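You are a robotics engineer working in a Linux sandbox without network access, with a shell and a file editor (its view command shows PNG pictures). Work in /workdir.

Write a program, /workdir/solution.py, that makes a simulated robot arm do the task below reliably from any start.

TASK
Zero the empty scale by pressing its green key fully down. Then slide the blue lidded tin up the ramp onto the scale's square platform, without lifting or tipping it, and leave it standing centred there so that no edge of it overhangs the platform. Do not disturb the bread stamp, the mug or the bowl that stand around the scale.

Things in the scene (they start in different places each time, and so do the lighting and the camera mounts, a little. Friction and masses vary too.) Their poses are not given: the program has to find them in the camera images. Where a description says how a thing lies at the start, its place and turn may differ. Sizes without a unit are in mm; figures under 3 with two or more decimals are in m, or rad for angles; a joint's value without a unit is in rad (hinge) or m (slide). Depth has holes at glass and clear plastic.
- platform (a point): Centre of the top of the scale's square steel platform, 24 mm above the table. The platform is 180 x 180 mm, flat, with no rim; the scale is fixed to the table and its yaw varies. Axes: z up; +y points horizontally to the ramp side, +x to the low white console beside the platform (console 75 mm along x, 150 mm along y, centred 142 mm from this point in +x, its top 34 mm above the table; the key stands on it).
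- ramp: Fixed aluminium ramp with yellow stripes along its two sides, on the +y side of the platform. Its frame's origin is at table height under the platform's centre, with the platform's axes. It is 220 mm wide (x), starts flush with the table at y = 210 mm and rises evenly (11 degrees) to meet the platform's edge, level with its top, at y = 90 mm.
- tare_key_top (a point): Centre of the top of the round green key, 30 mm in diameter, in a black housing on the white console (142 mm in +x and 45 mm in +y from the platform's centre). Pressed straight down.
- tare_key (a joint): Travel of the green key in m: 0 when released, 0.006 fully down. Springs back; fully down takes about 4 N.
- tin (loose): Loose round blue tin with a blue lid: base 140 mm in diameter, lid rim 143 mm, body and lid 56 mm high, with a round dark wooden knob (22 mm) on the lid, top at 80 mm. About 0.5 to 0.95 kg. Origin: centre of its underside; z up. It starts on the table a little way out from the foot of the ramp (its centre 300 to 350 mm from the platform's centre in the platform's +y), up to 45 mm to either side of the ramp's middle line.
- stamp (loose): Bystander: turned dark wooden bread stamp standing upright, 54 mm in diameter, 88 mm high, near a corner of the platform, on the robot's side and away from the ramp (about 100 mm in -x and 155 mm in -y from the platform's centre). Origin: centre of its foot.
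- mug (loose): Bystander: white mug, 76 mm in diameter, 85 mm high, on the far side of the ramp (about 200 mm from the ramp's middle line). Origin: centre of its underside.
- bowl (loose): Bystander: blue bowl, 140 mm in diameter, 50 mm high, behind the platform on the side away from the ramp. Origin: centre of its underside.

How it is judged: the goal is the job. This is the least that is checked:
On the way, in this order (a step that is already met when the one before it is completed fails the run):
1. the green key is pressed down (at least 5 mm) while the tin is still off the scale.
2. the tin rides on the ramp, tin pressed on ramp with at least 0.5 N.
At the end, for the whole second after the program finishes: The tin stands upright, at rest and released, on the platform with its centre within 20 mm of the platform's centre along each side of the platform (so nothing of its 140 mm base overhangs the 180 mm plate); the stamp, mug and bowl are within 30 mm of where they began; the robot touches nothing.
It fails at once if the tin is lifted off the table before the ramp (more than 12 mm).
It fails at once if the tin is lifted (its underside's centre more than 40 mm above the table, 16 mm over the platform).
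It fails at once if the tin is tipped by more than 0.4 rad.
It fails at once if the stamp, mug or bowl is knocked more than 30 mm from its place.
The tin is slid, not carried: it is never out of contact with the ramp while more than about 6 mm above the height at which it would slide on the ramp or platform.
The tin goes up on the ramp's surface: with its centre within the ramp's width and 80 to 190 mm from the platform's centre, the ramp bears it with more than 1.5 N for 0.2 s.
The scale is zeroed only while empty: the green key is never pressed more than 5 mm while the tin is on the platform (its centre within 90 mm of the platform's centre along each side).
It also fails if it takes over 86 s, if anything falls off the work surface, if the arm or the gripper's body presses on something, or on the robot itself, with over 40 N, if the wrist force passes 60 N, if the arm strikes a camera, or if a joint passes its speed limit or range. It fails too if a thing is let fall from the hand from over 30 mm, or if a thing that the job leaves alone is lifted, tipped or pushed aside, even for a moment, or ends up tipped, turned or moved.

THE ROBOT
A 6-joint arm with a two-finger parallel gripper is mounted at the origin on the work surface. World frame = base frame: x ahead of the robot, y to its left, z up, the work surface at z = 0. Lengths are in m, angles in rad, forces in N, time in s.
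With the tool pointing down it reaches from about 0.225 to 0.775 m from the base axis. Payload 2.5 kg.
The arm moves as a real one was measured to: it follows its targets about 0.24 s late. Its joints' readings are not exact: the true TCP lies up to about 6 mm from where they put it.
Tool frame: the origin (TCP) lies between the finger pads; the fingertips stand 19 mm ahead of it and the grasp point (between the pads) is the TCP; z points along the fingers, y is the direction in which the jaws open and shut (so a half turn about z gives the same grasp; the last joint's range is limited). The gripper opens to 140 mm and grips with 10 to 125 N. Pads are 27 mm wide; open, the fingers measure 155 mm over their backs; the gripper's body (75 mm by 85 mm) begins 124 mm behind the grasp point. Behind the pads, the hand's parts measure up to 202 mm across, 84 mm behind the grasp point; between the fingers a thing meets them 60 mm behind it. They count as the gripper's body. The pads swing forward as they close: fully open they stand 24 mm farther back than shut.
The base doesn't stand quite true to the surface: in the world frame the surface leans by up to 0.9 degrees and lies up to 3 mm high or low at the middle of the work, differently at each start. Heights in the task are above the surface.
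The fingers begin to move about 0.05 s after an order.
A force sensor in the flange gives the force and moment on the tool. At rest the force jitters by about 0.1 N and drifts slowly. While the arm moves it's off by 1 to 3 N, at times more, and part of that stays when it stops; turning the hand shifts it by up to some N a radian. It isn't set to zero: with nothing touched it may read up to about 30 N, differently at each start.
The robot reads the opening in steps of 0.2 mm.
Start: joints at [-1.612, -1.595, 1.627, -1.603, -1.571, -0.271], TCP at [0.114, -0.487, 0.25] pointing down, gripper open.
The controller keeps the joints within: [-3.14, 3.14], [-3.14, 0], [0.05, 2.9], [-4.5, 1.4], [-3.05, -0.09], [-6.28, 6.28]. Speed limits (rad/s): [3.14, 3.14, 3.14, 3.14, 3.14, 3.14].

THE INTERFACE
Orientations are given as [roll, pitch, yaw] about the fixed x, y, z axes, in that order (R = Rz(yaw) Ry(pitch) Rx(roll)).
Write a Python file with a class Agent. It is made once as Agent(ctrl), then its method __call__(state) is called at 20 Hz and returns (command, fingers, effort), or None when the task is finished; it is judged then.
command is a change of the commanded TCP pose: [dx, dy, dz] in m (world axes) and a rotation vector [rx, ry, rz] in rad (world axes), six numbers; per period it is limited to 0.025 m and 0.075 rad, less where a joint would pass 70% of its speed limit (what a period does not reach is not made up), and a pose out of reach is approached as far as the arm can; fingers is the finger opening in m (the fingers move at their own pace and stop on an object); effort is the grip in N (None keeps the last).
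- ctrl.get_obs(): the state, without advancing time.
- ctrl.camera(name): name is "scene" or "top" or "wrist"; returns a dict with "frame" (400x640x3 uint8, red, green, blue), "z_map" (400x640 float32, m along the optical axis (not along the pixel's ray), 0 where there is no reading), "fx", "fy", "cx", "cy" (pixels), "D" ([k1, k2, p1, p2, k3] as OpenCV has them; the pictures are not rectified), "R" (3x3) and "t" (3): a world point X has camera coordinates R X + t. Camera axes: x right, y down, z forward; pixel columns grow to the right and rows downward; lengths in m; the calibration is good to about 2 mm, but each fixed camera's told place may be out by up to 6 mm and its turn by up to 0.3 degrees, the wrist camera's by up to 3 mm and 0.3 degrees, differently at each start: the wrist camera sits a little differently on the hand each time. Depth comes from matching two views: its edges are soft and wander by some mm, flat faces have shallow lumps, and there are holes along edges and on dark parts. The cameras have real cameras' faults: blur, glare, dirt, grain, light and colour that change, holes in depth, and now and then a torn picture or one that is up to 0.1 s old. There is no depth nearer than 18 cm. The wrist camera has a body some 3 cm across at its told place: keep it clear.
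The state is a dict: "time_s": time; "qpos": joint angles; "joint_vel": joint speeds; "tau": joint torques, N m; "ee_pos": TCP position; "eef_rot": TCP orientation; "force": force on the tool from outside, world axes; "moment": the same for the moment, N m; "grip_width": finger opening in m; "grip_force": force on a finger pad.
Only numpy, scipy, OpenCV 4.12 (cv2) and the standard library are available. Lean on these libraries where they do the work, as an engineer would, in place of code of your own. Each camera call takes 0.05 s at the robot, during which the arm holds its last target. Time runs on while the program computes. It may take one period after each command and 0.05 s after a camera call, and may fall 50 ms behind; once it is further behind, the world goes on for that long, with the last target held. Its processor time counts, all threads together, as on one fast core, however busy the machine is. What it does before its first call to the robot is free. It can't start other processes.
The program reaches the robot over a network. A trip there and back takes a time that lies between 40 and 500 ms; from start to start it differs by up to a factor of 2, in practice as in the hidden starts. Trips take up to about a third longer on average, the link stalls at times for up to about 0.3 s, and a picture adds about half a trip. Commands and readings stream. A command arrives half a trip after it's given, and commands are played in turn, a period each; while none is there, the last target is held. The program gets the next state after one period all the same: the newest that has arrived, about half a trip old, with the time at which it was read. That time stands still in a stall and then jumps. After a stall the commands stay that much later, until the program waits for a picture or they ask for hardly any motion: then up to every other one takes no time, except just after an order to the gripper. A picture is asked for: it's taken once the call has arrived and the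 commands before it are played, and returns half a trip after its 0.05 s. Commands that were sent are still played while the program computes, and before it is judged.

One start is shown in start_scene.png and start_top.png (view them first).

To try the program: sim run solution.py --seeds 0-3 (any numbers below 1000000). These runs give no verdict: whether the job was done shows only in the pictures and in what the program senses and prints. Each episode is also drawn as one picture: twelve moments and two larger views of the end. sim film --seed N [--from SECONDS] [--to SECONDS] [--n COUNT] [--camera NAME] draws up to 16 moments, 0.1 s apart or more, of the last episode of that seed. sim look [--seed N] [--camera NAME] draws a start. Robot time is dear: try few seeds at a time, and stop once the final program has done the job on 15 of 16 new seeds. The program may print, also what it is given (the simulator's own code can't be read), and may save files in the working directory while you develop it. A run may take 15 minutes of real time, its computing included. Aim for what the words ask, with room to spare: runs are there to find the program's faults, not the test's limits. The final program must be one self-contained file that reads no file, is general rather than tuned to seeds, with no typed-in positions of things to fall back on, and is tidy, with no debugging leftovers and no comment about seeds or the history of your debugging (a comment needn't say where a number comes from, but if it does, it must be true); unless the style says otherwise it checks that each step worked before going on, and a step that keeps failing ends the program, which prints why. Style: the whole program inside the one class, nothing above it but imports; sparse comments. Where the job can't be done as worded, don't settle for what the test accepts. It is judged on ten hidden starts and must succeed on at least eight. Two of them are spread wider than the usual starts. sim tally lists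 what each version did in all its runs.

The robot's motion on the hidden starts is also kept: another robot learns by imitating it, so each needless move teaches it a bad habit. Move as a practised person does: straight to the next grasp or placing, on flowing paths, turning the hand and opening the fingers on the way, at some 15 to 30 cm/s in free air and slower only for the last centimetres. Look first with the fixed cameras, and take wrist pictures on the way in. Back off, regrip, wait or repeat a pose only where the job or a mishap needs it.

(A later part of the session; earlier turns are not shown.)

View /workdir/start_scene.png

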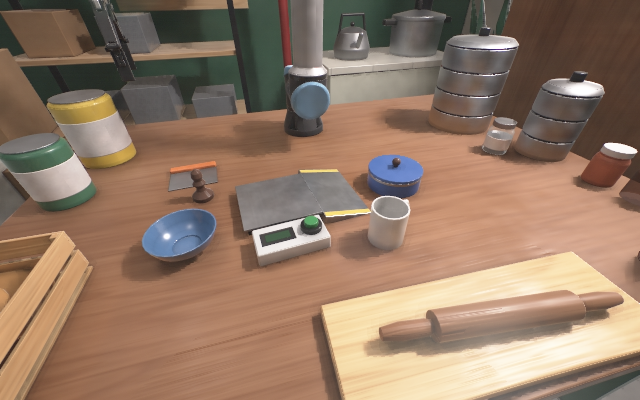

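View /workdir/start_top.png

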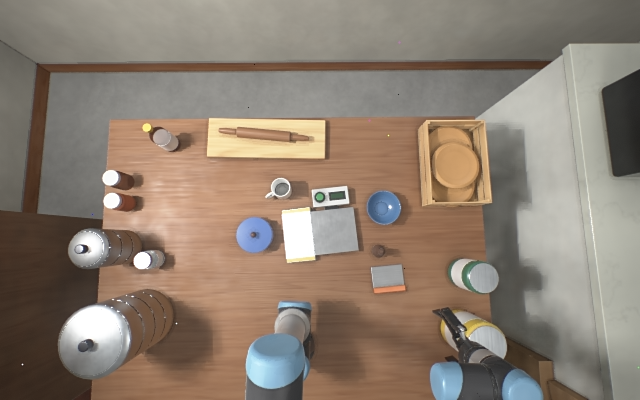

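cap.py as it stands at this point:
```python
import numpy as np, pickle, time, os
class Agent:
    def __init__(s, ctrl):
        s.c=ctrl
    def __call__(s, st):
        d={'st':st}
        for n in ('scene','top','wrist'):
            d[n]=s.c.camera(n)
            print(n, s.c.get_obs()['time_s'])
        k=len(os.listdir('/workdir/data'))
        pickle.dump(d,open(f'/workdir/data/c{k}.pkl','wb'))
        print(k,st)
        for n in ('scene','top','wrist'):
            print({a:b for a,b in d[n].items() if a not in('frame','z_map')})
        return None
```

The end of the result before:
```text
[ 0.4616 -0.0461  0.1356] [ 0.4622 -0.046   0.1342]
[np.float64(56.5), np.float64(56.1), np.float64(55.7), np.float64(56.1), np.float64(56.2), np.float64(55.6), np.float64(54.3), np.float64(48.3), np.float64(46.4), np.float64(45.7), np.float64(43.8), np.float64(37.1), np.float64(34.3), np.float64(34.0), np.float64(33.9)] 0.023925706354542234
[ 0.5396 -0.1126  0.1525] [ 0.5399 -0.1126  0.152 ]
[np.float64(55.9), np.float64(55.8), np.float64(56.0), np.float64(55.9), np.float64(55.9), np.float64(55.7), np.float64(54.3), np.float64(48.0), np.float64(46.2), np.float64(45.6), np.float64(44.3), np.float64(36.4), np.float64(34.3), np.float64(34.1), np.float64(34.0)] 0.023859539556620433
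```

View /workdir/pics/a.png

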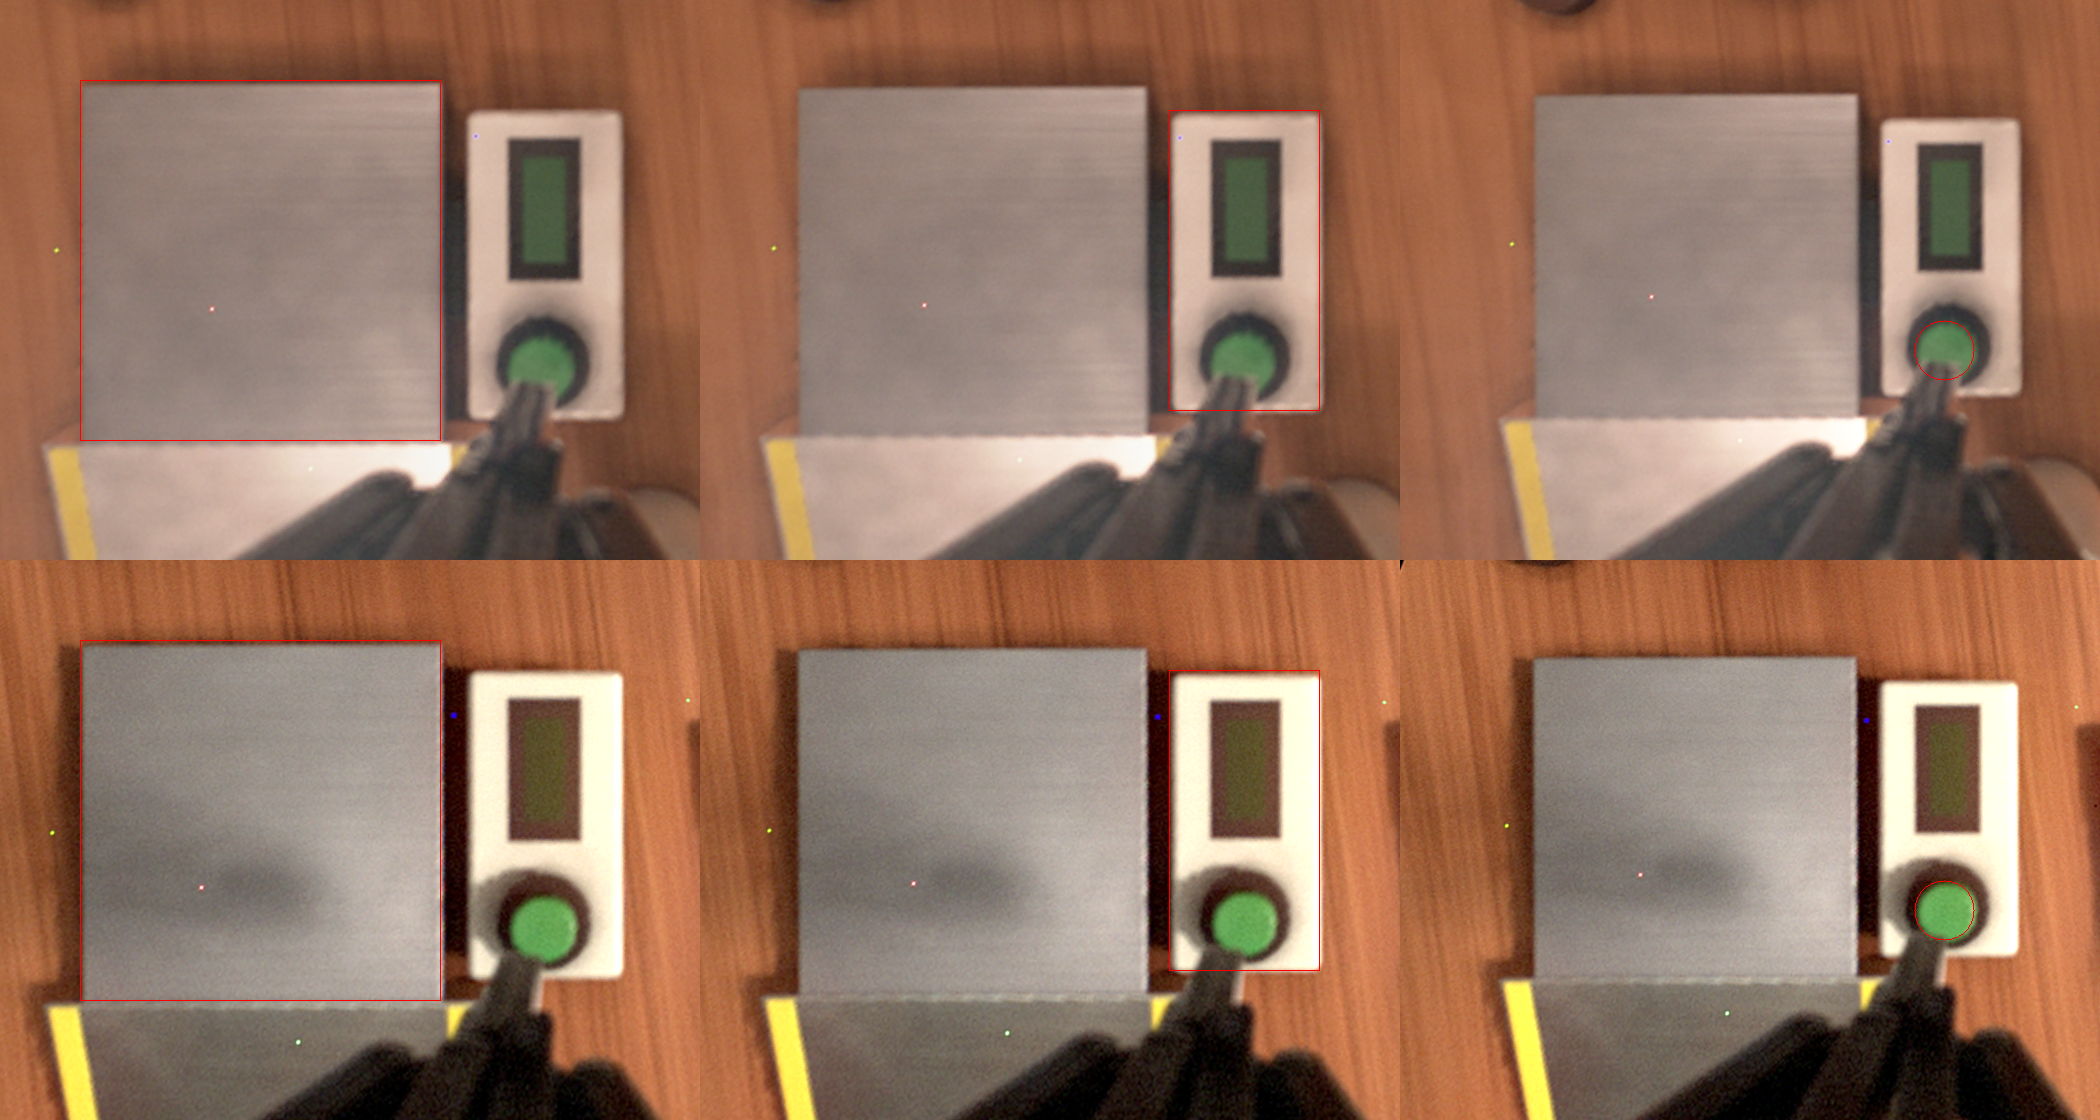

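```bash
cd /workdir; cat > solution.py <<'E'
import cv2
import numpy as np
from scipy.interpolate import BSpline
from scipy.ndimage import distance_transform_edt, uniform_filter
from scipy.optimize import least_squares
from scipy.special import expit


class Agent:
    """Presses the tare key with shut fingers, then pushes the tin up the ramp with the
    fingers half open, so that the two pads cradle it and keep it on course."""

    DT = 0.05
    TRIES = 3
    CELL = 0.01

    PLATE_Z = 0.024
    KEY_XY = np.array([0.142, 0.045])
    KEY_Z = 0.056
    KEY_TRAVEL = 0.006
    LID_RADIUS = 0.0715
    LID_Z = 0.056
    CENTRED = 0.012

    TIP_SHUT = 0.019
    TIP_CRADLE = 0.014
    PAD_HALF = 0.0135
    CRADLE = 0.07
    TIP_CLEARANCE = 0.02
    RUN_UP = 0.025

    FAST = 0.28
    ACCEL = 0.6
    FORCE_LIMIT = 30.0

    class Failed(Exception):
        pass

    def __init__(self, ctrl):
        self.ctrl = ctrl
        self.scale = None
        self.steps = self.run()

    def __call__(self, state):
        self.state = state
        try:
            return next(self.steps, None)
        except self.Failed as why:
            print(f"Stopped: {why}.")
            return None

    # The job

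    def run(self):
        self.target = np.array(self.state["ee_pos"], float)
        self.yaw = float(self.state["eef_rot"][2])
        self.force_zero = np.array(self.state["force"], float)
        self.table = self.look(("top", "scene", "top", "scene"))
        yield from self.zero_scale()
        for _ in range(self.TRIES):
            yield from self.push_tin()
            self.look(("wrist", "wrist", "scene"))
            offset = self.to_scale(self.tin)
            if np.abs(offset).max() < self.CENTRED:
                print(f"Done: the tin is {np.round(offset * 1000, 1)} mm from the centre.")
                return
        raise self.Failed("the tin would not settle at the platform's centre")

    def zero_scale(self):
        self.fingers = 0.0
        up = np.array([0.0, 0.0, 1.0])
        for attempt in range(self.TRIES):
            hover = self.key_top() + 0.03 * up
            via = [] if attempt else [hover + 0.11 * up]
            path = self.curve(self.target, *via, hover)
            left = np.linalg.norm(path - hover, axis=1)
            speed = np.interp(left, [0.01, 0.08], [0.05, self.FAST])
            if not (yield from self.follow(path, speed, self.push_yaw())):
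                raise self.Failed("the hand met something on its way to the key")

            self.table = self.look(("wrist", "wrist", "scene"), with_tin=False)
            top = self.key_top()
            path = self.curve(self.target, top + 0.018 * up, top + 0.006 * up)
            yield from self.follow(path, 0.06, end_speed=0.012)
            bottom = yield from self.press(top[2])
            if bottom is not None:
                self.table[2] += bottom - (top[2] - self.KEY_TRAVEL)
                return
        yield from self.follow(self.curve(self.target, hover), 0.1)
        raise self.Failed("the key was not felt going down to its stop")

    def press(self, top):
        """Creeps down to a hard stop. Returns its height if the key's spring came before it."""
        zs, loads = [], []
        zero = self.force_zero[2]
        deadline = self.state["time_s"] + 8.0
        while self.target[2] > top - 0.02 and self.state["time_s"] < deadline:
            z = self.state["ee_pos"][2]
            zs.append(z)
            loads.append(self.state["force"][2])
            if z > top + 0.004 or len(zs) == 1:
                zero = np.median(loads[-8:])
            load = np.mean(loads[-2:]) - zero
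            if load > 7.0:
                above, loads = np.array(zs) - z, np.array(loads) - zero
                spring = loads[(above > 0.001) & (above < 0.004)]
                sprung = len(spring) > 0 and np.median(spring) > 0.7
                return z if sprung and abs(top - self.KEY_TRAVEL - z) < 0.011 else None
            # The arm is stiff and late, so the target may lead it by only a few millimetres.
            speed = np.interp(load, [0.7, 2.5], [0.012, 0.004])
            step = speed * self.DT if z - self.target[2] < 0.005 else 0.0
            yield self.command(self.target - [0.0, 0.0, step], self.yaw)
        return None

    def push_tin(self):
        centre = self.scale[:2]
        distance = np.linalg.norm(self.tin - centre)
        back = (self.tin - centre) / distance
        reach = self.PAD_HALF + np.sqrt(self.LID_RADIUS**2 - (self.CRADLE / 2) ** 2)
        along = np.linspace(distance, 0.0, max(int(distance / 0.002), 2))
        xy = centre + np.outer(along + reach, back)

        # The pads rise with the tin's rear: up the slope, then faster as it levels at the crest.
        y = self.to_scale(xy)[:, 1]
        rise = np.interp(y, [0.15, 0.192, 0.228], [self.PLATE_Z, 0.007, 0.0])
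        slide = np.c_[xy, self.table_z(xy) + rise + self.TIP_CLEARANCE + self.TIP_CRADLE]
        slide_speed = np.interp(y, [0.14, 0.2, 0.26], [0.07, 0.07, 0.11])
        slide_speed = np.minimum(slide_speed, 0.04 + 2.0 * np.minimum(along, distance - along))

        landing = slide[0] + np.r_[self.RUN_UP * back, 0.0]
        self.check_room(landing[:2], back, rise[0] + self.TIP_CLEARANCE)
        cruise = self.table_z(landing[:2]) + 0.14 + rise[0]
        transit = self.curve(self.target, np.r_[self.target[:2], cruise],
                             np.r_[landing[:2], cruise], landing, slide[0])[:-1]
        speed = np.r_[np.full(len(transit), self.FAST), slide_speed]
        turned = np.argmax(np.linalg.norm(transit[:, :2] - landing[:2], axis=1) < 0.005)
        self.fingers = self.CRADLE
        if not (yield from self.follow(np.vstack([transit, slide]), speed, self.push_yaw(), turned)):
            print("The push met too much resistance.")

        # Dwelling lets the lagging arm finish the stroke before it turns back.
        for _ in range(5):
            yield self.command(self.target, self.yaw)
        clear = self.target + np.r_[0.025 * back, 0.0]
        above = np.r_[clear[:2], self.table_z(clear[:2]) + 0.15]
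        yield from self.follow(self.curve(self.target, clear, above), self.FAST)

    def check_room(self, landing, back, tip_height):
        frame = np.array([back, [-back[1], back[0]]])
        along, across = frame @ (self.points[:, :2] - landing).T
        height = self.points[:, 2]
        swept = (np.abs(along) < self.PAD_HALF + 0.005) & (np.abs(across) < self.CRADLE / 2 + 0.015)
        swept &= height < 0.1
        if swept.any() and np.mean(height[swept] > tip_height - 0.004) > 0.1:
            raise self.Failed("there is no room for the fingers behind the tin")

    def key_top(self):
        xy = self.scale[:2] + self.turn(self.scale[2]) @ self.KEY_XY
        return np.r_[xy, self.table_z(xy) + self.KEY_Z + self.TIP_SHUT]

    def push_yaw(self):
        dx, dy = self.scale[:2] - self.tin
        return self.yaw + (np.arctan2(dy, dx) - self.yaw + np.pi / 2) % np.pi - np.pi / 2

    # Motion

    def command(self, position, yaw):
        change = np.r_[position - self.target, 0.0, 0.0, yaw - self.yaw]
        self.target, self.yaw = np.array(position), yaw
        return change, self.fingers, 40.0

    @staticmethod
    def curve(*corners):
        degree = min(2, len(corners) - 1)
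        knots = np.r_[[0.0] * degree, np.linspace(0, 1, len(corners) - degree + 1), [1.0] * degree]
        return BSpline(knots, np.array(corners), degree)(np.linspace(0, 1, 200))

    def follow(self, path, speed, yaw=None, turned=-1, end_speed=0.0):
        """Runs along the path, reaching yaw by point `turned`. False if something blocks it."""
        legs = np.diff(path, axis=0)
        ds = np.maximum(np.linalg.norm(legs, axis=1), 1e-9)
        s = np.r_[0.0, np.cumsum(ds)]
        bend = np.linalg.norm(np.diff(legs / ds[:, None], axis=0), axis=1) / ds[1:]
        v = np.minimum(speed, np.r_[0.0, np.sqrt(self.ACCEL / (bend + 1e-6)), end_speed])
        start_yaw = self.yaw
        swing = 0.0 if yaw is None else yaw - start_yaw
        v[:turned] = np.minimum(v[:turned], s[turned] / max(abs(swing) / 0.8, 1e-6))
        v = np.sqrt(np.min(v**2 + 2 * self.ACCEL * np.abs(s[:, None] - s), axis=1))
        t = np.r_[0.0, np.cumsum(2 * ds / (v[1:] + v[:-1]))]

        for now in np.linspace(0, t[-1], int(np.ceil(t[-1] / self.DT)) + 1)[1:]:
            load = np.linalg.norm(self.state["force"] - self.force_zero)
            # For the first second the readings may still show the contact being left.
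            if now > 1.0 and load > self.FORCE_LIMIT:
                yield from self.follow(self.curve(self.target, self.state["ee_pos"]), self.FAST)
                return False
            u = min(now / max(t[turned], self.DT), 1.0)
            position = np.array([np.interp(now, t, axis) for axis in path.T])
            yield self.command(position, start_yaw + swing * u * u * (3 - 2 * u))
        return True

    # Seeing

    def look(self, cameras, with_tin=True):
        """Locates the scale and the tin with the first camera that shows them well.
        Returns the table's plane as that camera sees it."""
        for name in cameras:
            points, table = self.heights(name)
            if table is None:
                continue
            guess = self.search_scale(points) if self.scale is None else self.scale
            tin = self.find_tin(points, guess) if with_tin else self.tin
            if tin is None:
                continue
            scale = self.fit_scale(points[np.linalg.norm(points[:, :2] - tin, axis=1) > 0.085], guess)
            if scale is None:
                continue
            if with_tin:
                self.tin, self.points = tin, points
            else:
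                shift = scale[:2] - self.scale[:2]
                self.tin = self.tin + shift
                self.points[:, :2] += shift
            self.scale = scale
            return table
        raise self.Failed("the cameras do not show the scale" + (" and the tin" if with_tin else ""))

    def heights(self, name):
        """A camera's points as (x, y, height above the table), and the table's plane."""
        cam = self.ctrl.camera(name)
        stride = 2 if name == "wrist" else 1
        depth = cam["z_map"][::stride, ::stride]
        rows, cols = np.nonzero(depth > 0)
        if len(rows) < 1000:
            return None, None
        matrix = np.array([[cam["fx"], 0, cam["cx"]], [0, cam["fy"], cam["cy"]], [0, 0, 1]])
        pixels = (stride * np.c_[cols, rows]).astype(np.float32)[:, None]
        rays = cv2.undistortPoints(pixels, matrix, np.asarray(cam["D"], float))[:, 0]
        points = (np.c_[rays, np.ones(len(rays))] * depth[rows, cols, None] - cam["t"]) @ cam["R"]
        radius = np.hypot(points[:, 0], points[:, 1])
        points = points[(radius > 0.15) & (radius < 0.9) & (points[:, 0] > 0.1)
                        & (np.abs(points[:, 2]) < 0.15)]

        low = self.thin(points[np.abs(points[:, 2]) < 0.035])
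        if len(low) < 500:
            return None, None
        basis = np.c_[low[:, :2], np.ones(len(low))]
        table = np.array([0.0, 0.0, np.percentile(low[:, 2], 25)])
        for band in (0.01, 0.008, 0.006, 0.005, 0.004, 0.004):
            flat = np.abs(basis @ table - low[:, 2]) < band
            table = np.linalg.lstsq(basis[flat], low[flat, 2], rcond=None)[0]
        points[:, 2] -= points[:, :2] @ table[:2] + table[2]
        return points, table

    def height_map(self, points):
        """Mean height per cell with the holes filled, and the centre of the first cell."""
        corner = points[:, :2].min(axis=0)
        cells = ((points[:, :2] - corner) / self.CELL).astype(int)
        shape = np.maximum(cells.max(axis=0) + 1, 50)
        index = np.ravel_multi_index(cells.T, shape)
        count = np.bincount(index, minlength=shape.prod()).reshape(shape)
        total = np.bincount(index, points[:, 2], shape.prod()).reshape(shape)
        nearest = tuple(distance_transform_edt(count == 0, return_distances=False, return_indices=True))
        return (total[nearest] / count[nearest]).astype(np.float32), corner + self.CELL / 2

    def scale_shape(self, xy, soft):
        """Height of platform, ramp, console and key in the scale's frame, with softened edges."""
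        def within(u, half):
            return expit((half - np.abs(u)) / soft)

        x, y = xy[..., 0], xy[..., 1]
        on_ramp = expit((y - 0.09) / soft)
        plate = self.PLATE_Z * within(x, 0.09) * expit((y + 0.09) / soft)
        ramp = self.PLATE_Z * np.clip((0.21 - y) / 0.12, 0, 1) * within(x, 0.11)
        console = 0.034 * within(x - 0.142, 0.0375) * within(y, 0.075)
        from_key = np.linalg.norm(xy - self.KEY_XY, axis=-1)
        key = 0.012 * within(from_key, 0.022) + 0.01 * within(from_key, 0.015)
        return plate * (1 - on_ramp) + ramp * on_ramp + console + key

    @staticmethod
    def near_scale(xy):
        x, y = xy[..., 0], xy[..., 1]
        return (((np.abs(x) < 0.128) & (y > -0.108) & (y < 0.21))
                | ((np.abs(x - 0.142) < 0.055) & (np.abs(y) < 0.093)))

    def search_scale(self, points):
        grid, origin = self.height_map(points)
        grid = np.clip(grid, 0.0, 0.06)
        half = 24
        offsets = np.stack(np.mgrid[-half:half + 1, -half:half + 1], axis=-1) * self.CELL
        matches = []
        for yaw in np.linspace(-np.pi / 2, np.pi / 2, 25):
            xy = offsets @ self.turn(yaw)
            mask = self.near_scale(xy).astype(np.float32)
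            template = self.scale_shape(xy, 0.003).astype(np.float32)
            cost, _, (col, row), _ = cv2.minMaxLoc(
                cv2.matchTemplate(grid, template, cv2.TM_SQDIFF, mask=mask))
            matches.append((cost / mask.sum(), *(origin + (np.array([row, col]) + half) * self.CELL), yaw))
        return np.array(min(matches)[1:])

    def fit_scale(self, points, guess):
        pose = guess
        for soft in (0.004, 0.0012):
            near = self.near_scale(self.to_scale(points[:, :2], pose)) & (points[:, 2] < 0.07)
            near = self.thin(points[near])
            if len(near) < 500:
                return None
            fit = least_squares(
                lambda p: self.scale_shape(self.to_scale(near[:, :2], p), soft) - near[:, 2],
                pose, loss="soft_l1", f_scale=0.004, x_scale=[1, 1, 8], xtol=1e-4, max_nfev=12)
            pose = fit.x
        good = np.mean(np.abs(fit.fun) < 0.006) > 0.7 and np.linalg.norm(pose[:2] - guess[:2]) < 0.035
        return pose if good else None

    def find_tin(self, points, scale):
        x, y = self.to_scale(points[:, :2], scale).T
        points = points[(np.abs(x) < 0.22) & (y > -0.18) & (y < 0.52) & (points[:, 2] < 0.115)]
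        if len(points) < 500:
            return None
        grid, origin = self.height_map(points)
        lid = ((grid > 0.045) & (grid < 0.108)).astype(np.float32)
        disc = cv2.getStructuringElement(cv2.MORPH_ELLIPSE, (15, 15)).astype(np.float32)
        _, cover, _, (col, row) = cv2.minMaxLoc(
            cv2.filter2D(lid, -1, disc / disc.sum(), borderType=cv2.BORDER_CONSTANT))
        if cover < 0.7:
            return None
        centre = origin + np.array([row, col]) * self.CELL

        for soft in (0.004, 0.0012):
            radius = np.linalg.norm(points[:, :2] - centre, axis=1)
            rim = self.thin(points[(radius > 0.04) & (radius < 0.1)])
            if len(rim) < 200:
                return None
            floor = self.scale_shape(self.to_scale(rim[:, :2], scale), soft)
            lid_z = self.LID_Z + self.scale_shape(self.to_scale(centre, scale), soft)

            def error(c):
                inside = expit((self.LID_RADIUS - np.linalg.norm(rim[:, :2] - c, axis=1)) / soft)
                return floor + (lid_z - floor) * inside - rim[:, 2]

            fit = least_squares(error, centre, loss="soft_l1", f_scale=0.01, xtol=1e-4, max_nfev=12)
            centre = fit.x
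        return centre if np.mean(np.abs(fit.fun) < 0.015) > 0.6 else None

    def table_z(self, xy):
        return xy @ self.table[:2] + self.table[2]

    def to_scale(self, xy, pose=None):
        pose = self.scale if pose is None else pose
        return (xy - pose[:2]) @ self.turn(pose[2])

    @staticmethod
    def turn(angle):
        return np.array([[np.cos(angle), -np.sin(angle)], [np.sin(angle), np.cos(angle)]])

    @staticmethod
    def thin(points):
        return points[::max(1, len(points) // 3000)]
E
sed -i 's/, uniform_filter//' solution.py
cat > wrap.txt <<'E'

import pickle as _pk, os as _os
_Base = Agent
class Agent(_Base):
    def __init__(s, c):
        s.log=[]; s.pics=[]; s.marks=[]
        class C:
            def camera(_, n):
                r=c.camera(n); s.pics.append((n,len(s.log),r)); return r
        super().__init__(C())
    def look(s,*a,**k):
        r=super().look(*a,**k)
        print('look',s.pics[-1][0],'t=%.2f'%s.state['time_s'],s.scale.round(4),'tin',(s.to_scale(s.tin)*1000).round(1))
        return r
    def press(s,top):
        n=len(s.log); r=yield from super().press(top); s.marks.append((n,len(s.log),top))
        print('press t=%.2f'%s.state['time_s'],'took %.2f'%((len(s.log)-n)*.05),None if r is None else round((r-top+.006)*1000,1)); return r
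    def __call__(s, st):
        r=super().__call__(st); s.log.append((st,s.target.copy()))
        if r is None:
            tag='%d'%abs(s.log[0][0]['force'][0]*1e4); print('log',tag)
            _pk.dump((s.log,s.pics,s.marks,s.scale,s.table),open('/workdir/log/r%s.pkl'%tag,'wb'))
        return r
E
cat > off.py <<'E'
import pickle,time,numpy as np,glob
from solution import Agent
np.set_printoptions(precision=4,suppress=True)
for k in range(4):
    d=pickle.load(open(f'data/c{k}.pkl','rb'))
    class C:
        def camera(s,n): return d[n]
    for n in ('top','scene'):
        a=Agent(C());t=time.process_time();a.look((n,));print(k,n,a.scale,a.to_scale(a.tin),round(time.process_time()-t,2))
# dry run of the motion against an ideal arm
a=Agent(C());a.target=d['st']['ee_pos'].copy();a.yaw=-1.34;a.force_zero=np.zeros(3);a.state={'force':np.zeros(3)};a.table=a.look(('top',));a.target=a.key_top()
for i,c in enumerate(a.push_tin()):
    if i%5==0: print(i*.05//.01/100,a.to_scale(a.target[:2]),round(a.target[2]-a.table_z(a.target[:2]),4),round(np.linalg.norm(c[0][:3])*20,3))
E
OMP_NUM_THREADS=1 python off.py
```

```text
0 top [ 0.4896 -0.1807  0.0255] [-0.0362  0.3252] 0.65
0 scene [ 0.4884 -0.1763  0.0278] [-0.0385  0.324 ] 0.49
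1 top [ 0.4955 -0.05    0.0963] [-0.0362  0.3053] 0.37
1 scene [ 0.4866 -0.0467  0.095 ] [-0.0383  0.303 ] 0.38
2 top [ 0.4644 -0.045   0.1259] [-0.0212  0.3346] 0.37
2 scene [ 0.4586 -0.0464  0.1067] [-0.0288  0.3288] 0.5
3 top [ 0.5302 -0.1047  0.1366] [-0.0167  0.3217] 0.69
3 scene [ 0.5338 -0.1131  0.1314] [-0.0198  0.322 ] 0.41
0.0 [0.142 0.045] 0.0762 0.025
0.24 [0.1388 0.0524] 0.0997 0.159
0.49 [0.1196 0.0965] 0.1279 0.278
0.74 [0.0923 0.1593] 0.1396 0.279
0.99 [0.0646 0.2232] 0.1422 0.279
1.24 [0.0368 0.2871] 0.1403 0.279
1.49 [0.0092 0.3508] 0.133 0.279
1.74 [-0.0148  0.4059] 0.1138 0.206
1.99 [-0.022   0.4224] 0.0853 0.129
2.24 [-0.0215  0.4142] 0.0435 0.145
2.49 [-0.0206  0.3962] 0.034 0.044
2.74 [-0.0199  0.3826] 0.034 0.066
2.99 [-0.0187  0.3601] 0.034 0.108
3.24 [-0.0173  0.3328] 0.034 0.11
3.49 [-0.0159  0.3054] 0.034 0.11
3.74 [-0.0145  0.2781] 0.034 0.11
3.99 [-0.013  0.251] 0.034 0.105
4.24 [-0.0118  0.2272] 0.0342 0.089
4.49 [-0.0108  0.2073] 0.038 0.076
4.74 [-0.0099  0.19  ] 0.0418 0.07
4.99 [-0.009   0.1739] 0.0483 0.07
5.24 [-0.0082  0.1577] 0.0549 0.07
5.49 [-0.0073  0.1412] 0.058 0.07
5.74 [-0.0064  0.1238] 0.058 0.07
5.99 [-0.0055  0.1064] 0.058 0.07
6.24 [-0.0046  0.0891] 0.058 0.068
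6.49 [-0.004   0.0768] 0.058 0.026
6.74 [-0.0039  0.0757] 0.058 0.0
6.99 [-0.0045  0.0856] 0.0625 0.095
7.24 [-0.0051  0.0986] 0.1042 0.232
7.49 [-0.0052  0.1007] 0.1435 0.1
```

```bash
cd /workdir; cat solution.py wrap.txt > dev.py; sim run dev.py --seeds 0-1
```

```text
seed 0: ran (15.82 s, 0.23 s of it while the program computed)
  peaks (forces smoothed over 0.04 s; joint_speed as a share of its limit): {'wrist_N': 17.78, 'joint_speed': 0.22}
  printed:
    look top t=0.00 [ 0.4637 -0.0449  0.1189] tin [-22.1 334.4]
    look wrist t=3.77 [ 0.4621 -0.046   0.1371] tin [-16.  334.8]
    press t=6.42 took 1.90 -0.9
    look wrist t=14.28 [ 0.4628 -0.0447  0.1388] tin [0.3 2.9]
    Done: the tin is [0.3 2.9] mm from the centre.
    log 29452
seed 1: ran (15.68 s, 0.33 s of it while the program computed)
  peaks (forces smoothed over 0.04 s; joint_speed as a share of its limit): {'wrist_N': 18.56, 'joint_speed': 0.2}
  printed:
    look top t=0.00 [ 0.5299 -0.105   0.1395] tin [-15.6 323.8]
    look wrist t=3.87 [ 0.5398 -0.1125  0.1548] tin [-10.7 324. ]
    press t=6.44 took 1.90 -1.5
    look wrist t=14.14 [ 0.5399 -0.1115  0.154 ] tin [2.1 2.2]
    Done: the tin is [2.1 2.2] mm from the centre.
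    log 4818
seed 0 drawn, picture: /workdir/pics/film_8_0.png
seed 1 drawn, picture: /workdir/pics/film_8_1.png
2 run
```

View /workdir/pics/film_8_0.png

```bash
cd /workdir; cat > a3.py <<'E'
import pickle,sys,numpy as np
from solution import Agent
np.set_printoptions(precision=1,suppress=True)
for tag in sys.argv[1:]:
    log,pics,marks,sc,tb=pickle.load(open(f'log/r{tag}.pkl','rb'));a=Agent(None);a.scale=sc;R=a.turn(sc[2]);f0=log[0][0]['force'];pp=None
    for i,(st,c) in enumerate(log):
        if i%3==0 and i>50:
            p=st['ee_pos'];f=st['force']-f0;q=log[i-1][0];v=np.linalg.norm(p-q['ee_pos'])/max(st['time_s']-q['time_s'],1e-3)
            print('%.2f'%st['time_s'],np.r_[a.to_scale(p[:2]),p[2]-p[:2]@tb[:2]-tb[2]]*1000,'v%.0f'%(v*1000),np.r_[f[:2]@R,f[2]],'%.4f'%st['grip_width'])
E
python a3.py 29452; sim film --seed 0 --from 9.5 --to 14 --n 16
```

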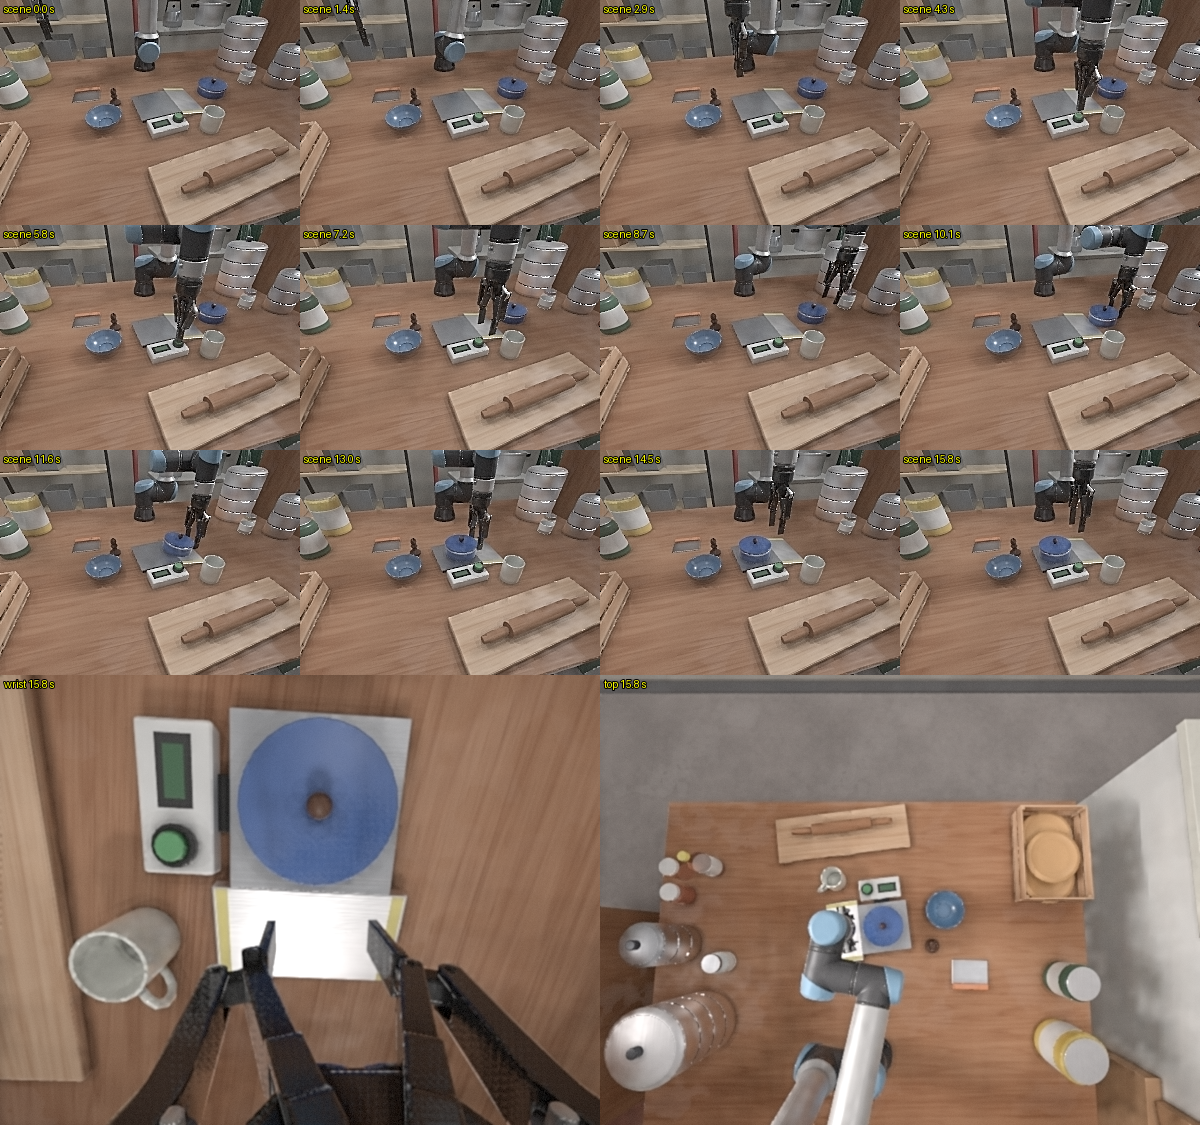

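```text
2.92 [ 10.1 -65.3 195.2] v275 [ 1.  -0.6 -0.8] 0.0000
3.08 [ 43.6 -39.1 185. ] v276 [0.4 0.8 0.3] 0.0000
3.23 [ 72.9 -16.  173.6] v274 [-0.3 -1.3  1.1] 0.0000
3.38 [100.6   6.1 159.1] v239 [-0.1 -0.  -0.5] 0.0000
3.53 [121.5  23.2 143.5] v175 [ 0.8  0.9 -1.4] 0.0000
3.67 [132.8  32.7 131.1] v117 [-0.5  0.8 -0.3] 0.0000
4.08 [143.   41.2 108.4] v56 [ 0.1  0.4 -0.1] 0.0000
4.22 [143.5  41.6 105.8] v12 [ 0.8 -0.1  0. ] 0.0000
4.38 [143.4  42.  103.1] v23 [-0.7 -0.2 -0.5] 0.0000
4.53 [142.5  42.6  97.4] v44 [0.3 0.3 0.1] 0.0000
4.68 [141.8  43.1  90.1] v50 [-0.5 -0.5  0.4] 0.0000
4.83 [141.4  43.4  84.8] v28 [ 0.1 -0.  -0.4] 0.0000
4.97 [141.3  43.4  82.8] v10 [-0.3  0.  -1. ] 0.0000
5.12 [141.2  43.5  81.5] v9 [-0.8 -0.1 -0.3] 0.0000
5.28 [141.2  43.5  79.9] v11 [-0.3 -0.4  0.2] 0.0000
5.43 [141.2  43.5  78.1] v12 [ 0.1 -0.3 -0.2] 0.0000
5.58 [141.2  43.5  76.3] v12 [-0.1 -0.1 -0.1] 0.0000
5.72 [141.2  43.5  74.7] v11 [ 0.4 -0.5  1.6] -0.0000
5.88 [141.3  43.5  72.9] v12 [-0.   0.2  2.3] -0.0000
6.03 [141.3  43.5  71.2] v10 [-0.4  0.9  2.6] -0.0000
6.17 [141.3  43.5  70.1] v7 [-0.6  1.   3.2] -0.0000
6.33 [141.3  43.5  69.2] v5 [-0.7  0.9  3.8] -0.0000
6.47 [141.4  43.5  68.9] v1 [-4.4  2.1 12.7] 0.0000
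6.63 [141.8  43.3  68.9] v7 [-3.8  0.7 16.4] 0.0096
6.78 [141.1  43.6  69.5] v16 [-0.3  0.2 -1.1] 0.0452
6.92 [140.1  45.9  78.4] v85 [-0.1  0.2 -1. ] 0.0700
7.07 [136.5  55.2  93.4] v150 [ 0.1 -0.7 -0.6] 0.0700
7.23 [126.5  80.5 112. ] v223 [ 1.1  0.5 -1. ] 0.0700
7.38 [113.4 113.3 124.7] v259 [ 0.9 -0.8 -0.2] 0.0700
7.53 [ 98.5 149.8 132.6] v268 [ 0.8  0.5 -0.5] 0.0700
7.68 [ 83.3 186.7 136.8] v270 [-0.7 -0.4  0. ] 0.0700
7.83 [ 67.6 224.6 138.7] v275 [0.8 0.6 0.4] 0.0700
7.98 [ 51.7 263.1 138.8] v278 [-0.7 -0.4 -0.2] 0.0700
8.12 [ 36.7 299.5 137.5] v279 [-0.6  0.5  0.3] 0.0700
8.28 [ 19.9 340.  133.8] v278 [ 0.8  0.1 -0.6] 0.0700
8.43 [  5.3 375.1 127.1] v267 [ 0.3 -0.4  0.4] 0.0700
8.57 [ -7.7 405.5 116. ] v214 [-0.2 -0.1 -1.4] 0.0700
8.72 [-15.7 423.6 101.2] v145 [0.7 0.5 0.8] 0.0700
8.88 [-18.8 430.4  81.5] v151 [-0.4  0.7 -1.3] 0.0700
9.02 [-19.8 428.6  59.8] v148 [-0.7  0.6 -0.8] 0.0700
9.18 [-19.9 419.4  42.7] v101 [-0.1 -0.2  0. ] 0.0700
9.32 [-19.7 411.6  37.1] v62 [ 0.3  0.8 -0.6] 0.0700
9.45 [-19.4 404.6  35.2] v57 [-0.9  3.   2.3] 0.0700
9.62 [-18.9 393.3  34.4] v70 [0.9 3.3 1.6] 0.0700
9.78 [-18.3 381.7  34.3] v80 [-0.3  2.7  1.2] 0.0700
9.93 [-17.6 368.5  34.2] v99 [0.3 2.8 1.1] 0.0700
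10.08 [-16.8 351.9  34.1] v107 [0.4 4.7 0.3] 0.0700
10.22 [-16.1 336.7  34.1] v109 [-0.6  3.5 -0.1] 0.0700
10.38 [-15.3 319.4  34.1] v110 [-0.4  3.4 -0.9] 0.0700
10.53 [-14.6 303.8  34.1] v110 [-0.6  2.4 -0.3] 0.0700
10.67 [-14.  288.3  34. ] v110 [1.  2.5 0.1] 0.0700
10.83 [-13.2 270.   34. ] v110 [-0.2  2.8 -1.5] 0.0700
10.97 [-12.5 254.9  33.9] v105 [ 0.3  2.  -1.7] 0.0700
11.13 [-11.8 239.1  34. ] v97 [-0.3  2.1 -1.6] 0.0700
11.28 [-11.3 226.2  34.9] v88 [-1.4  2.8 -2.5] 0.0700
11.43 [-10.6 214.   36.9] v81 [ 0.4  3.3 -0.3] 0.0700
11.58 [-10.  202.2  39.1] v74 [0.2 4.8 1.3] 0.0700
11.73 [ -9.7 191.7  41.6] v71 [ 0.8  2.3 -1.2] 0.0700
11.88 [ -9.2 182.3  44.8] v70 [ 0.1  3.  -0.5] 0.0700
12.03 [ -8.7 171.9  48.8] v70 [-0.   3.2  0. ] 0.0700
12.18 [ -8.1 162.2  52.8] v70 [0.  3.8 1.7] 0.0700
12.33 [ -7.8 152.4  56. ] v67 [ 0.3  1.6 -0.5] 0.0700
12.47 [ -7.5 143.3  57.1] v68 [ 0.3  2.6 -1.6] 0.0700
12.62 [ -7.  132.4  57.7] v69 [-0.4  2.  -2.5] 0.0700
12.78 [ -6.5 122.   57.8] v70 [ 0.6  2.4 -2.8] 0.0700
12.93 [ -6.1 111.5  57.8] v70 [ 0.4  1.1 -2.4] 0.0700
13.07 [ -5.6 101.6  57.8] v69 [ 1.   2.4 -1.6] 0.0700
13.23 [-5.1 90.4 57.9] v65 [ 0.1  1.6 -2.3] 0.0700
13.38 [-4.8 82.4 57.9] v52 [ 0.3  2.2 -2.3] 0.0700
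13.53 [-4.6 77.2 57.8] v23 [ 0.   2.6 -2.3] 0.0700
13.68 [-4.5 75.8 57.9] v3 [ 0.4  0.8 -2.1] 0.0700
13.82 [-4.6 78.7 59.4] v41 [-0.4 -0.2 -1.3] 0.0700
13.98 [-4.9 86.4 69.2] v101 [-0.   0.3 -0.4] 0.0700
14.12 [-4.8 92.7 89. ] v167 [ 0.4  0.9 -1.2] 0.0700
14.28 [ -4.6  96.8 116. ] v167 [ 0.3 -0.1 -0.3] 0.0700
picture: /workdir/pics/part_0_0.png
```

View /workdir/pics/part_0_0.png

```bash
cd /workdir; python a3.py 4818 | tail -42
```

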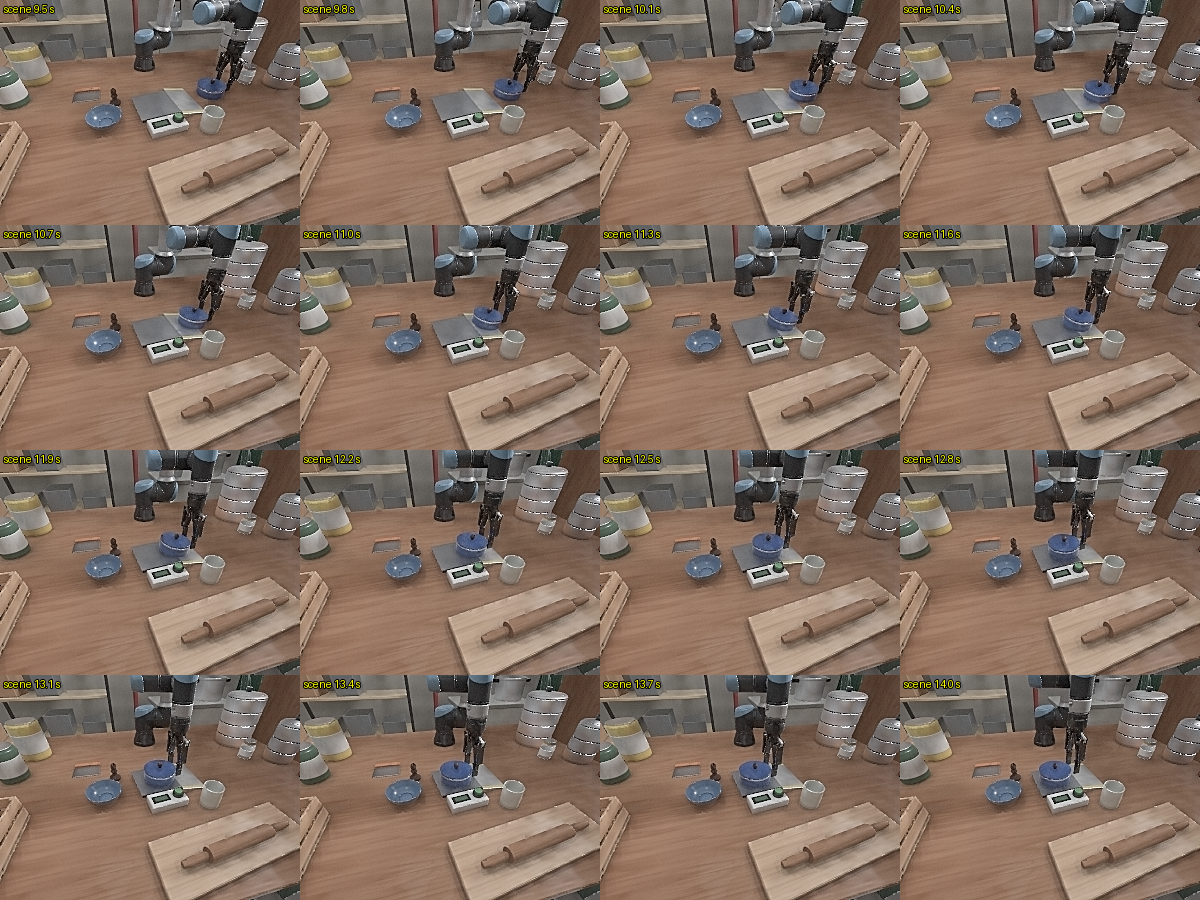

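```text
7.89 [ 63.4 237.9 138.8] v279 [ 0.5  0.  -0.3] 0.0700
8.04 [ 47.5 276.7 138.2] v279 [-0.8 -0.2 -0.3] 0.0700
8.19 [ 31.6 315.3 135.7] v279 [ 0.6  1.6 -0.9] 0.0700
8.33 [ 16.8 351.4 130.5] v276 [ 0.1 -0.1  0.4] 0.0700
8.48 [  2.6 385.2 120.9] v235 [ 1.   0.9 -0. ] 0.0700
8.64 [ -7.6 408.9 106.4] v163 [-0.8  0.4 -0. ] 0.0700
8.79 [-11.9 418.8  88.5] v140 [0.1 0.9 0.8] 0.0700
8.94 [-13.3 419.1  65.3] v156 [-0.5  0.9 -0.9] 0.0700
9.09 [-13.8 412.3  46.9] v119 [-0.1  0.4 -0.9] 0.0700
9.24 [-13.8 403.1  38.2] v70 [ 0.6  1.1 -0.3] 0.0700
9.39 [-13.5 395.2  35.4] v57 [-1.3  3.6  2.3] 0.0700
9.53 [-13.2 386.5  34.6] v65 [-0.6  4.   2.2] 0.0700
9.69 [-12.6 374.1  34.4] v86 [1.1 4.5 3.7] 0.0700
9.83 [-12.1 360.4  34.3] v102 [0.3 3.2 3. ] 0.0700
9.99 [-11.6 343.7  34.2] v107 [-0.2  4.4  1.6] 0.0700
10.14 [-11.  327.4  34.2] v109 [1.  3.3 3. ] 0.0700
10.28 [-10.5 311.9  34.2] v110 [0.8 3.5 2.1] 0.0700
10.44 [ -9.9 294.5  34.1] v110 [0.6 3.8 2.7] 0.0700
10.59 [ -9.4 278.   34.1] v110 [0.8 3.1 0.4] 0.0700
10.74 [ -9.  261.7  34. ] v108 [0.6 3.2 0. ] 0.0700
10.88 [ -8.5 247.   33.9] v102 [ 0.8  2.5 -1.1] 0.0700
11.04 [ -8.2 231.9  34.3] v92 [-0.5  2.7 -2.5] 0.0700
11.19 [ -7.6 219.1  36. ] v83 [-0.2  4.9  1.9] 0.0700
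11.34 [ -7.1 207.5  38.1] v76 [0.1 6.6 2.9] 0.0700
11.49 [ -6.8 196.8  40.3] v72 [0.6 4.1 0.3] 0.0700
11.63 [ -6.6 187.1  43.1] v70 [-0.6  3.8 -0.6] 0.0700
11.79 [ -6.2 176.7  47. ] v70 [-0.1  4.   1. ] 0.0700
11.93 [ -5.8 167.5  50.8] v71 [0.2 3.7 3. ] 0.0700
12.09 [ -5.3 157.2  54.9] v70 [0.4 3.  2.8] 0.0700
12.24 [ -5.3 147.2  56.7] v68 [-0.   2.4 -1. ] 0.0700
12.39 [ -5.  136.9  57.5] v69 [ 0.5  1.4 -1.8] 0.0700
12.54 [ -4.6 126.5  57.7] v70 [-0.3  2.1 -1.7] 0.0700
12.69 [ -4.3 116.   57.8] v70 [-0.4  2.4 -1.4] 0.0700
12.83 [ -3.9 106.1  57.8] v70 [ 1.2  1.5 -1.6] 0.0700
12.99 [-3.6 95.1 57.8] v69 [ 0.5  0.5 -1.4] 0.0700
13.13 [-3.3 86.2 57.8] v59 [ 0.2  1.6 -0.5] 0.0700
13.29 [-3.1 79.2 57.8] v36 [ 0.7  2.2 -1.3] 0.0700
13.44 [-3.  76.4 57.8] v13 [ 0.1  1.9 -1.5] 0.0700
13.59 [-3.  76.1 57.9] v6 [ 0.5 -0.1  0. ] 0.0700
13.74 [-3.2 80.8 60.9] v56 [ 0.6 -0.4 -0.5] 0.0700
13.88 [-3.3 88.2 72.6] v122 [ 0.2 -0.7 -1.3] 0.0700
14.04 [-3.  94.6 97.6] v177 [ 0.7 -0.3  0.4] 0.0700
```

```bash
cd /workdir; cat > ed.py <<'E'
s=open('solution.py').read()
def rep(a,b):
    global s
    assert s.count(a)==1,a
    s=s.replace(a,b)
rep('''                above, loads = np.array(zs) - z, np.array(loads) - zero
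                spring = loads[(above > 0.001) & (above < 0.004)]
                sprung = len(spring) > 0 and np.median(spring) > 0.7
''','''                above, forces = np.array(zs) - z, np.array(forces)
                free = forces[above > self.KEY_TRAVEL + 0.001][-10:]
                spring = forces[(above > 0.001) & (above < 0.004)]
                sprung = len(free) and len(spring) and np.median(spring) - np.median(free) > 0.7
''')
rep('''        zs, loads = [], []
        zero = self.force_zero[2]
''','''        zs, forces = [], []
''')
rep('loads.append(','forces.append(');rep('np.median(loads[-8:])','np.median(forces[-8:])');rep('np.mean(loads[-2:])','np.mean(forces[-2:])')
rep('''        # The pads rise with the tin's rear: up the slope, then faster as it levels at the crest.
''','''        # The pads rise with the tin's rear: up the slope, then faster as it levels at the crest.
        # They end a little low, so that their friction cannot hold the rear off the platform.
''')
rep('[self.PLATE_Z, 0.007, 0.0]','[self.PLATE_Z - 0.003, 0.007, 0.0]')
rep('''+ 0.14 + rise[0]''','''+ self.CRUISE''')
rep('''self.table_z(clear[:2]) + 0.15]''','''self.table_z(clear[:2]) + self.CRUISE]''')
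rep('''    RUN_UP = 0.025
''','''    RUN_UP = 0.025
    CRUISE = 0.145
''')
rep('''        turned = np.argmax(np.linalg.norm(transit[:, :2] - landing[:2], axis=1) < 0.005)
        self.fingers = self.CRADLE
        if not (yield from self.follow(np.vstack([transit, slide]), speed, self.push_yaw(), turned)):
''','''        turned = np.flatnonzero(transit[:, 2] > cruise - 0.025)[-1]
        path = np.vstack([transit, slide])
        if not (yield from self.follow(path, speed, self.push_yaw(), turned, fingers=self.CRADLE)):
''')
rep('turned=-1, end_speed=0.0):','turned=-1, end_speed=0.0, fingers=None):')
rep('''            # For the first second the readings may still show the contact being left.
''','''            # At first the lagging arm may still be in the contact it is leaving.
            if now > 0.55 and fingers is not None:
                self.fingers = fingers
''')
a=s.index('    def height_map');b=s.index('    def scale_shape')
s=s[:a]+'''    def raster(self, points):
        """Point count and summed height per cell, and the centre of the first cell."""
        corner = points[:, :2].min(axis=0)
        cells = ((points[:, :2] - corner) / self.CELL).astype(int)
        shape = np.maximum(cells.max(axis=0) + 1, 50)
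        index = np.ravel_multi_index(cells.T, shape)
        count = np.bincount(index, minlength=shape.prod()).reshape(shape)
        total = np.bincount(index, points[:, 2], shape.prod()).reshape(shape)
        return count, total, corner + self.CELL / 2

'''+s[b:]
rep('''        grid, origin = self.height_map(points)
        grid = np.clip(grid, 0.0, 0.06)
''','''        count, total, origin = self.raster(points)
        seen = tuple(distance_transform_edt(count == 0, return_distances=False, return_indices=True))
        grid = np.clip(total[seen] / count[seen], 0.0, 0.06).astype(np.float32)
''')
a=s.index('        points = points[(np.abs(x) < 0.22)');b=s.index('        centre = origin + np.array([row, col])')
s=s[:a]+'''        points = points[(np.abs(x) < 0.22) & (y > -0.18) & (y < 0.52) & (points[:, 2] < 0.095)]
        lid = points[points[:, 2] > 0.046]
        if len(lid) < 100:
            return None
        count, _, origin = self.raster(lid)
        disc = cv2.getStructuringElement(cv2.MORPH_ELLIPSE, (15, 15)).astype(np.float32)
        _, cover, _, (col, row) = cv2.minMaxLoc(cv2.filter2D(
            (count > 0).astype(np.float32), -1, disc / disc.sum(), borderType=cv2.BORDER_CONSTANT))
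        if cover < 0.65:
            return None
'''+s[b:]
open('solution.py','w').write(s)
E
python ed.py; OMP_NUM_THREADS=1 python off.py | head -8
cat > tilt.txt <<'E'
    def follow(s,path,*a,**k):
        r=yield from super().follow(path,*a,**k)
        if k.get('fingers'):
            for _ in range(8): yield s.command(s.target,s.yaw)
            s.tilt()
        return r
    def tilt(s):
        P,_=s.heights('scene'); c=s.find_tin(P,s.scale); r=np.linalg.norm(P[:,:2]-c,axis=1)
        Q=P[(r>.03)&(r<.06)&(np.abs(P[:,2]-.08)<.012)]; L=s.to_scale(Q[:,:2])-s.to_scale(c)
        print('lid slope x,y, height',np.linalg.lstsq(np.c_[L,np.ones(len(L))],Q[:,2],rcond=None)[0].round(4))
    def run(s):
        yield from super().run(); s.tilt()
E
cat solution.py wrap.txt tilt.txt > dev.py; sim run dev.py --seeds 2-4
```

```text
0 top [ 0.4896 -0.1807  0.0255] [-0.0362  0.3252] 0.41
0 scene [ 0.4884 -0.1763  0.0278] [-0.0385  0.324 ] 0.41
1 top [ 0.4955 -0.05    0.0963] [-0.0362  0.3053] 0.42
1 scene [ 0.4866 -0.0467  0.095 ] [-0.0383  0.303 ] 0.4
2 top [ 0.4644 -0.045   0.1259] [-0.0212  0.3346] 0.44
2 scene [ 0.4586 -0.0464  0.1067] [-0.0288  0.3288] 0.5
3 top [ 0.5302 -0.1047  0.1366] [-0.0167  0.3217] 0.32
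3 scene [ 0.5338 -0.1131  0.1314] [-0.0198  0.322 ] 0.31
seed 2: ran (16.33 s, 0.29 s of it while the program computed)
  peaks (forces smoothed over 0.04 s; joint_speed as a share of its limit): {'wrist_N': 14.87, 'joint_speed': 0.21}
  printed:
    look top t=0.00 [ 0.4961 -0.0502  0.099 ] tin [-34.6 306.8]
    look wrist t=3.85 [ 0.491  -0.0495  0.1137] tin [-30.1 307.3]
    press t=6.53 took 1.95 -0.1
    lid slope x,y, height [-0.0079  0.001   0.0781]
    look wrist t=14.66 [ 0.4912 -0.0487  0.116 ] tin [-0.2  3.2]
    Done: the tin is [-0.2  3.2] mm from the centre.
    lid slope x,y, height [-0.002   0.0017  0.0777]
    log 2278
seed 3: ran (16.22 s, 0.47 s of it while the program computed)
  peaks (forces smoothed over 0.04 s; joint_speed as a share of its limit): {'wrist_N': 15.98, 'joint_speed': 0.2}
  printed:
    look top t=0.00 [ 0.4894 -0.1822  0.022 ] tin [-36.4 326. ]
    look wrist t=3.62 [ 0.4932 -0.1778  0.0431] tin [-29.5 326.7]
    press t=6.10 took 1.80 -0.7
    lid slope x,y, height [-0.0079 -0.0032  0.078 ]
    look wrist t=14.49 [ 0.494  -0.1769  0.0452] tin [-0.4  0.2]
    Done: the tin is [-0.4  0.2] mm from the centre.
    lid slope x,y, height [-0.0072 -0.001   0.0779]
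    log 24551
seed 4: ran (15.8 s, 0.25 s of it while the program computed)
  peaks (forces smoothed over 0.04 s; joint_speed as a share of its limit): {'wrist_N': 18.05, 'joint_speed': 0.19}
  printed:
    look top t=0.00 [ 0.5228 -0.2189  0.0413] tin [-37.5 316.4]
    look wrist t=3.54 [ 0.5297 -0.2187  0.0592] tin [-31.8 317. ]
    press t=5.78 took 1.70 2.7
    lid slope x,y, height [-0.0044  0.0014  0.078 ]
    look wrist t=14.07 [ 0.5307 -0.2171  0.0558] tin [ 0.3 -0.2]
    Done: the tin is [ 0.3 -0.2] mm from the centre.
    lid slope x,y, height [-0.011   0.0015  0.078 ]
    log 65698
seed 2 drawn, picture: /workdir/pics/film_11_2.png
seed 3 drawn, picture: /workdir/pics/film_11_3.png
seed 4 drawn, picture: /workdir/pics/film_11_4.png
3 run
Traceback (most recent call last):
  File "/workdir/off.py", line 12, in <module>
    for i,c in enumerate(a.push_tin()):
               ~~~~~~~~~^^^^^^^^^^^^^^
  File "/workdir/solution.py", line 140, in push_tin
    if not (yield from self.follow(path, speed, self.push_yaw(), turned, fingers=self.CRADLE)):
            ^^^^^^^^^^^^^^^^^^^^^^^^^^^^^^^^^^^^^^^^^^^^^^^^^^^^^^^^^^^^^^^^^^^^^^^^^^^^^^^^^
  File "/workdir/solution.py", line 203, in follow
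    yield self.command(position, start_yaw + swing * u * u * (3 - 2 * u))
          ~~~~~~~~~~~~^^^^^^^^^^^^^^^^^^^^^^^^^^^^^^^^^^^^^^^^^^^^^^^^^^^
  File "/workdir/solution.py", line 172, in command
    return change, self.fingers, 40.0
                   ^^^^^^^^^^^^
AttributeError: 'Agent' object has no attribute 'fingers'
```

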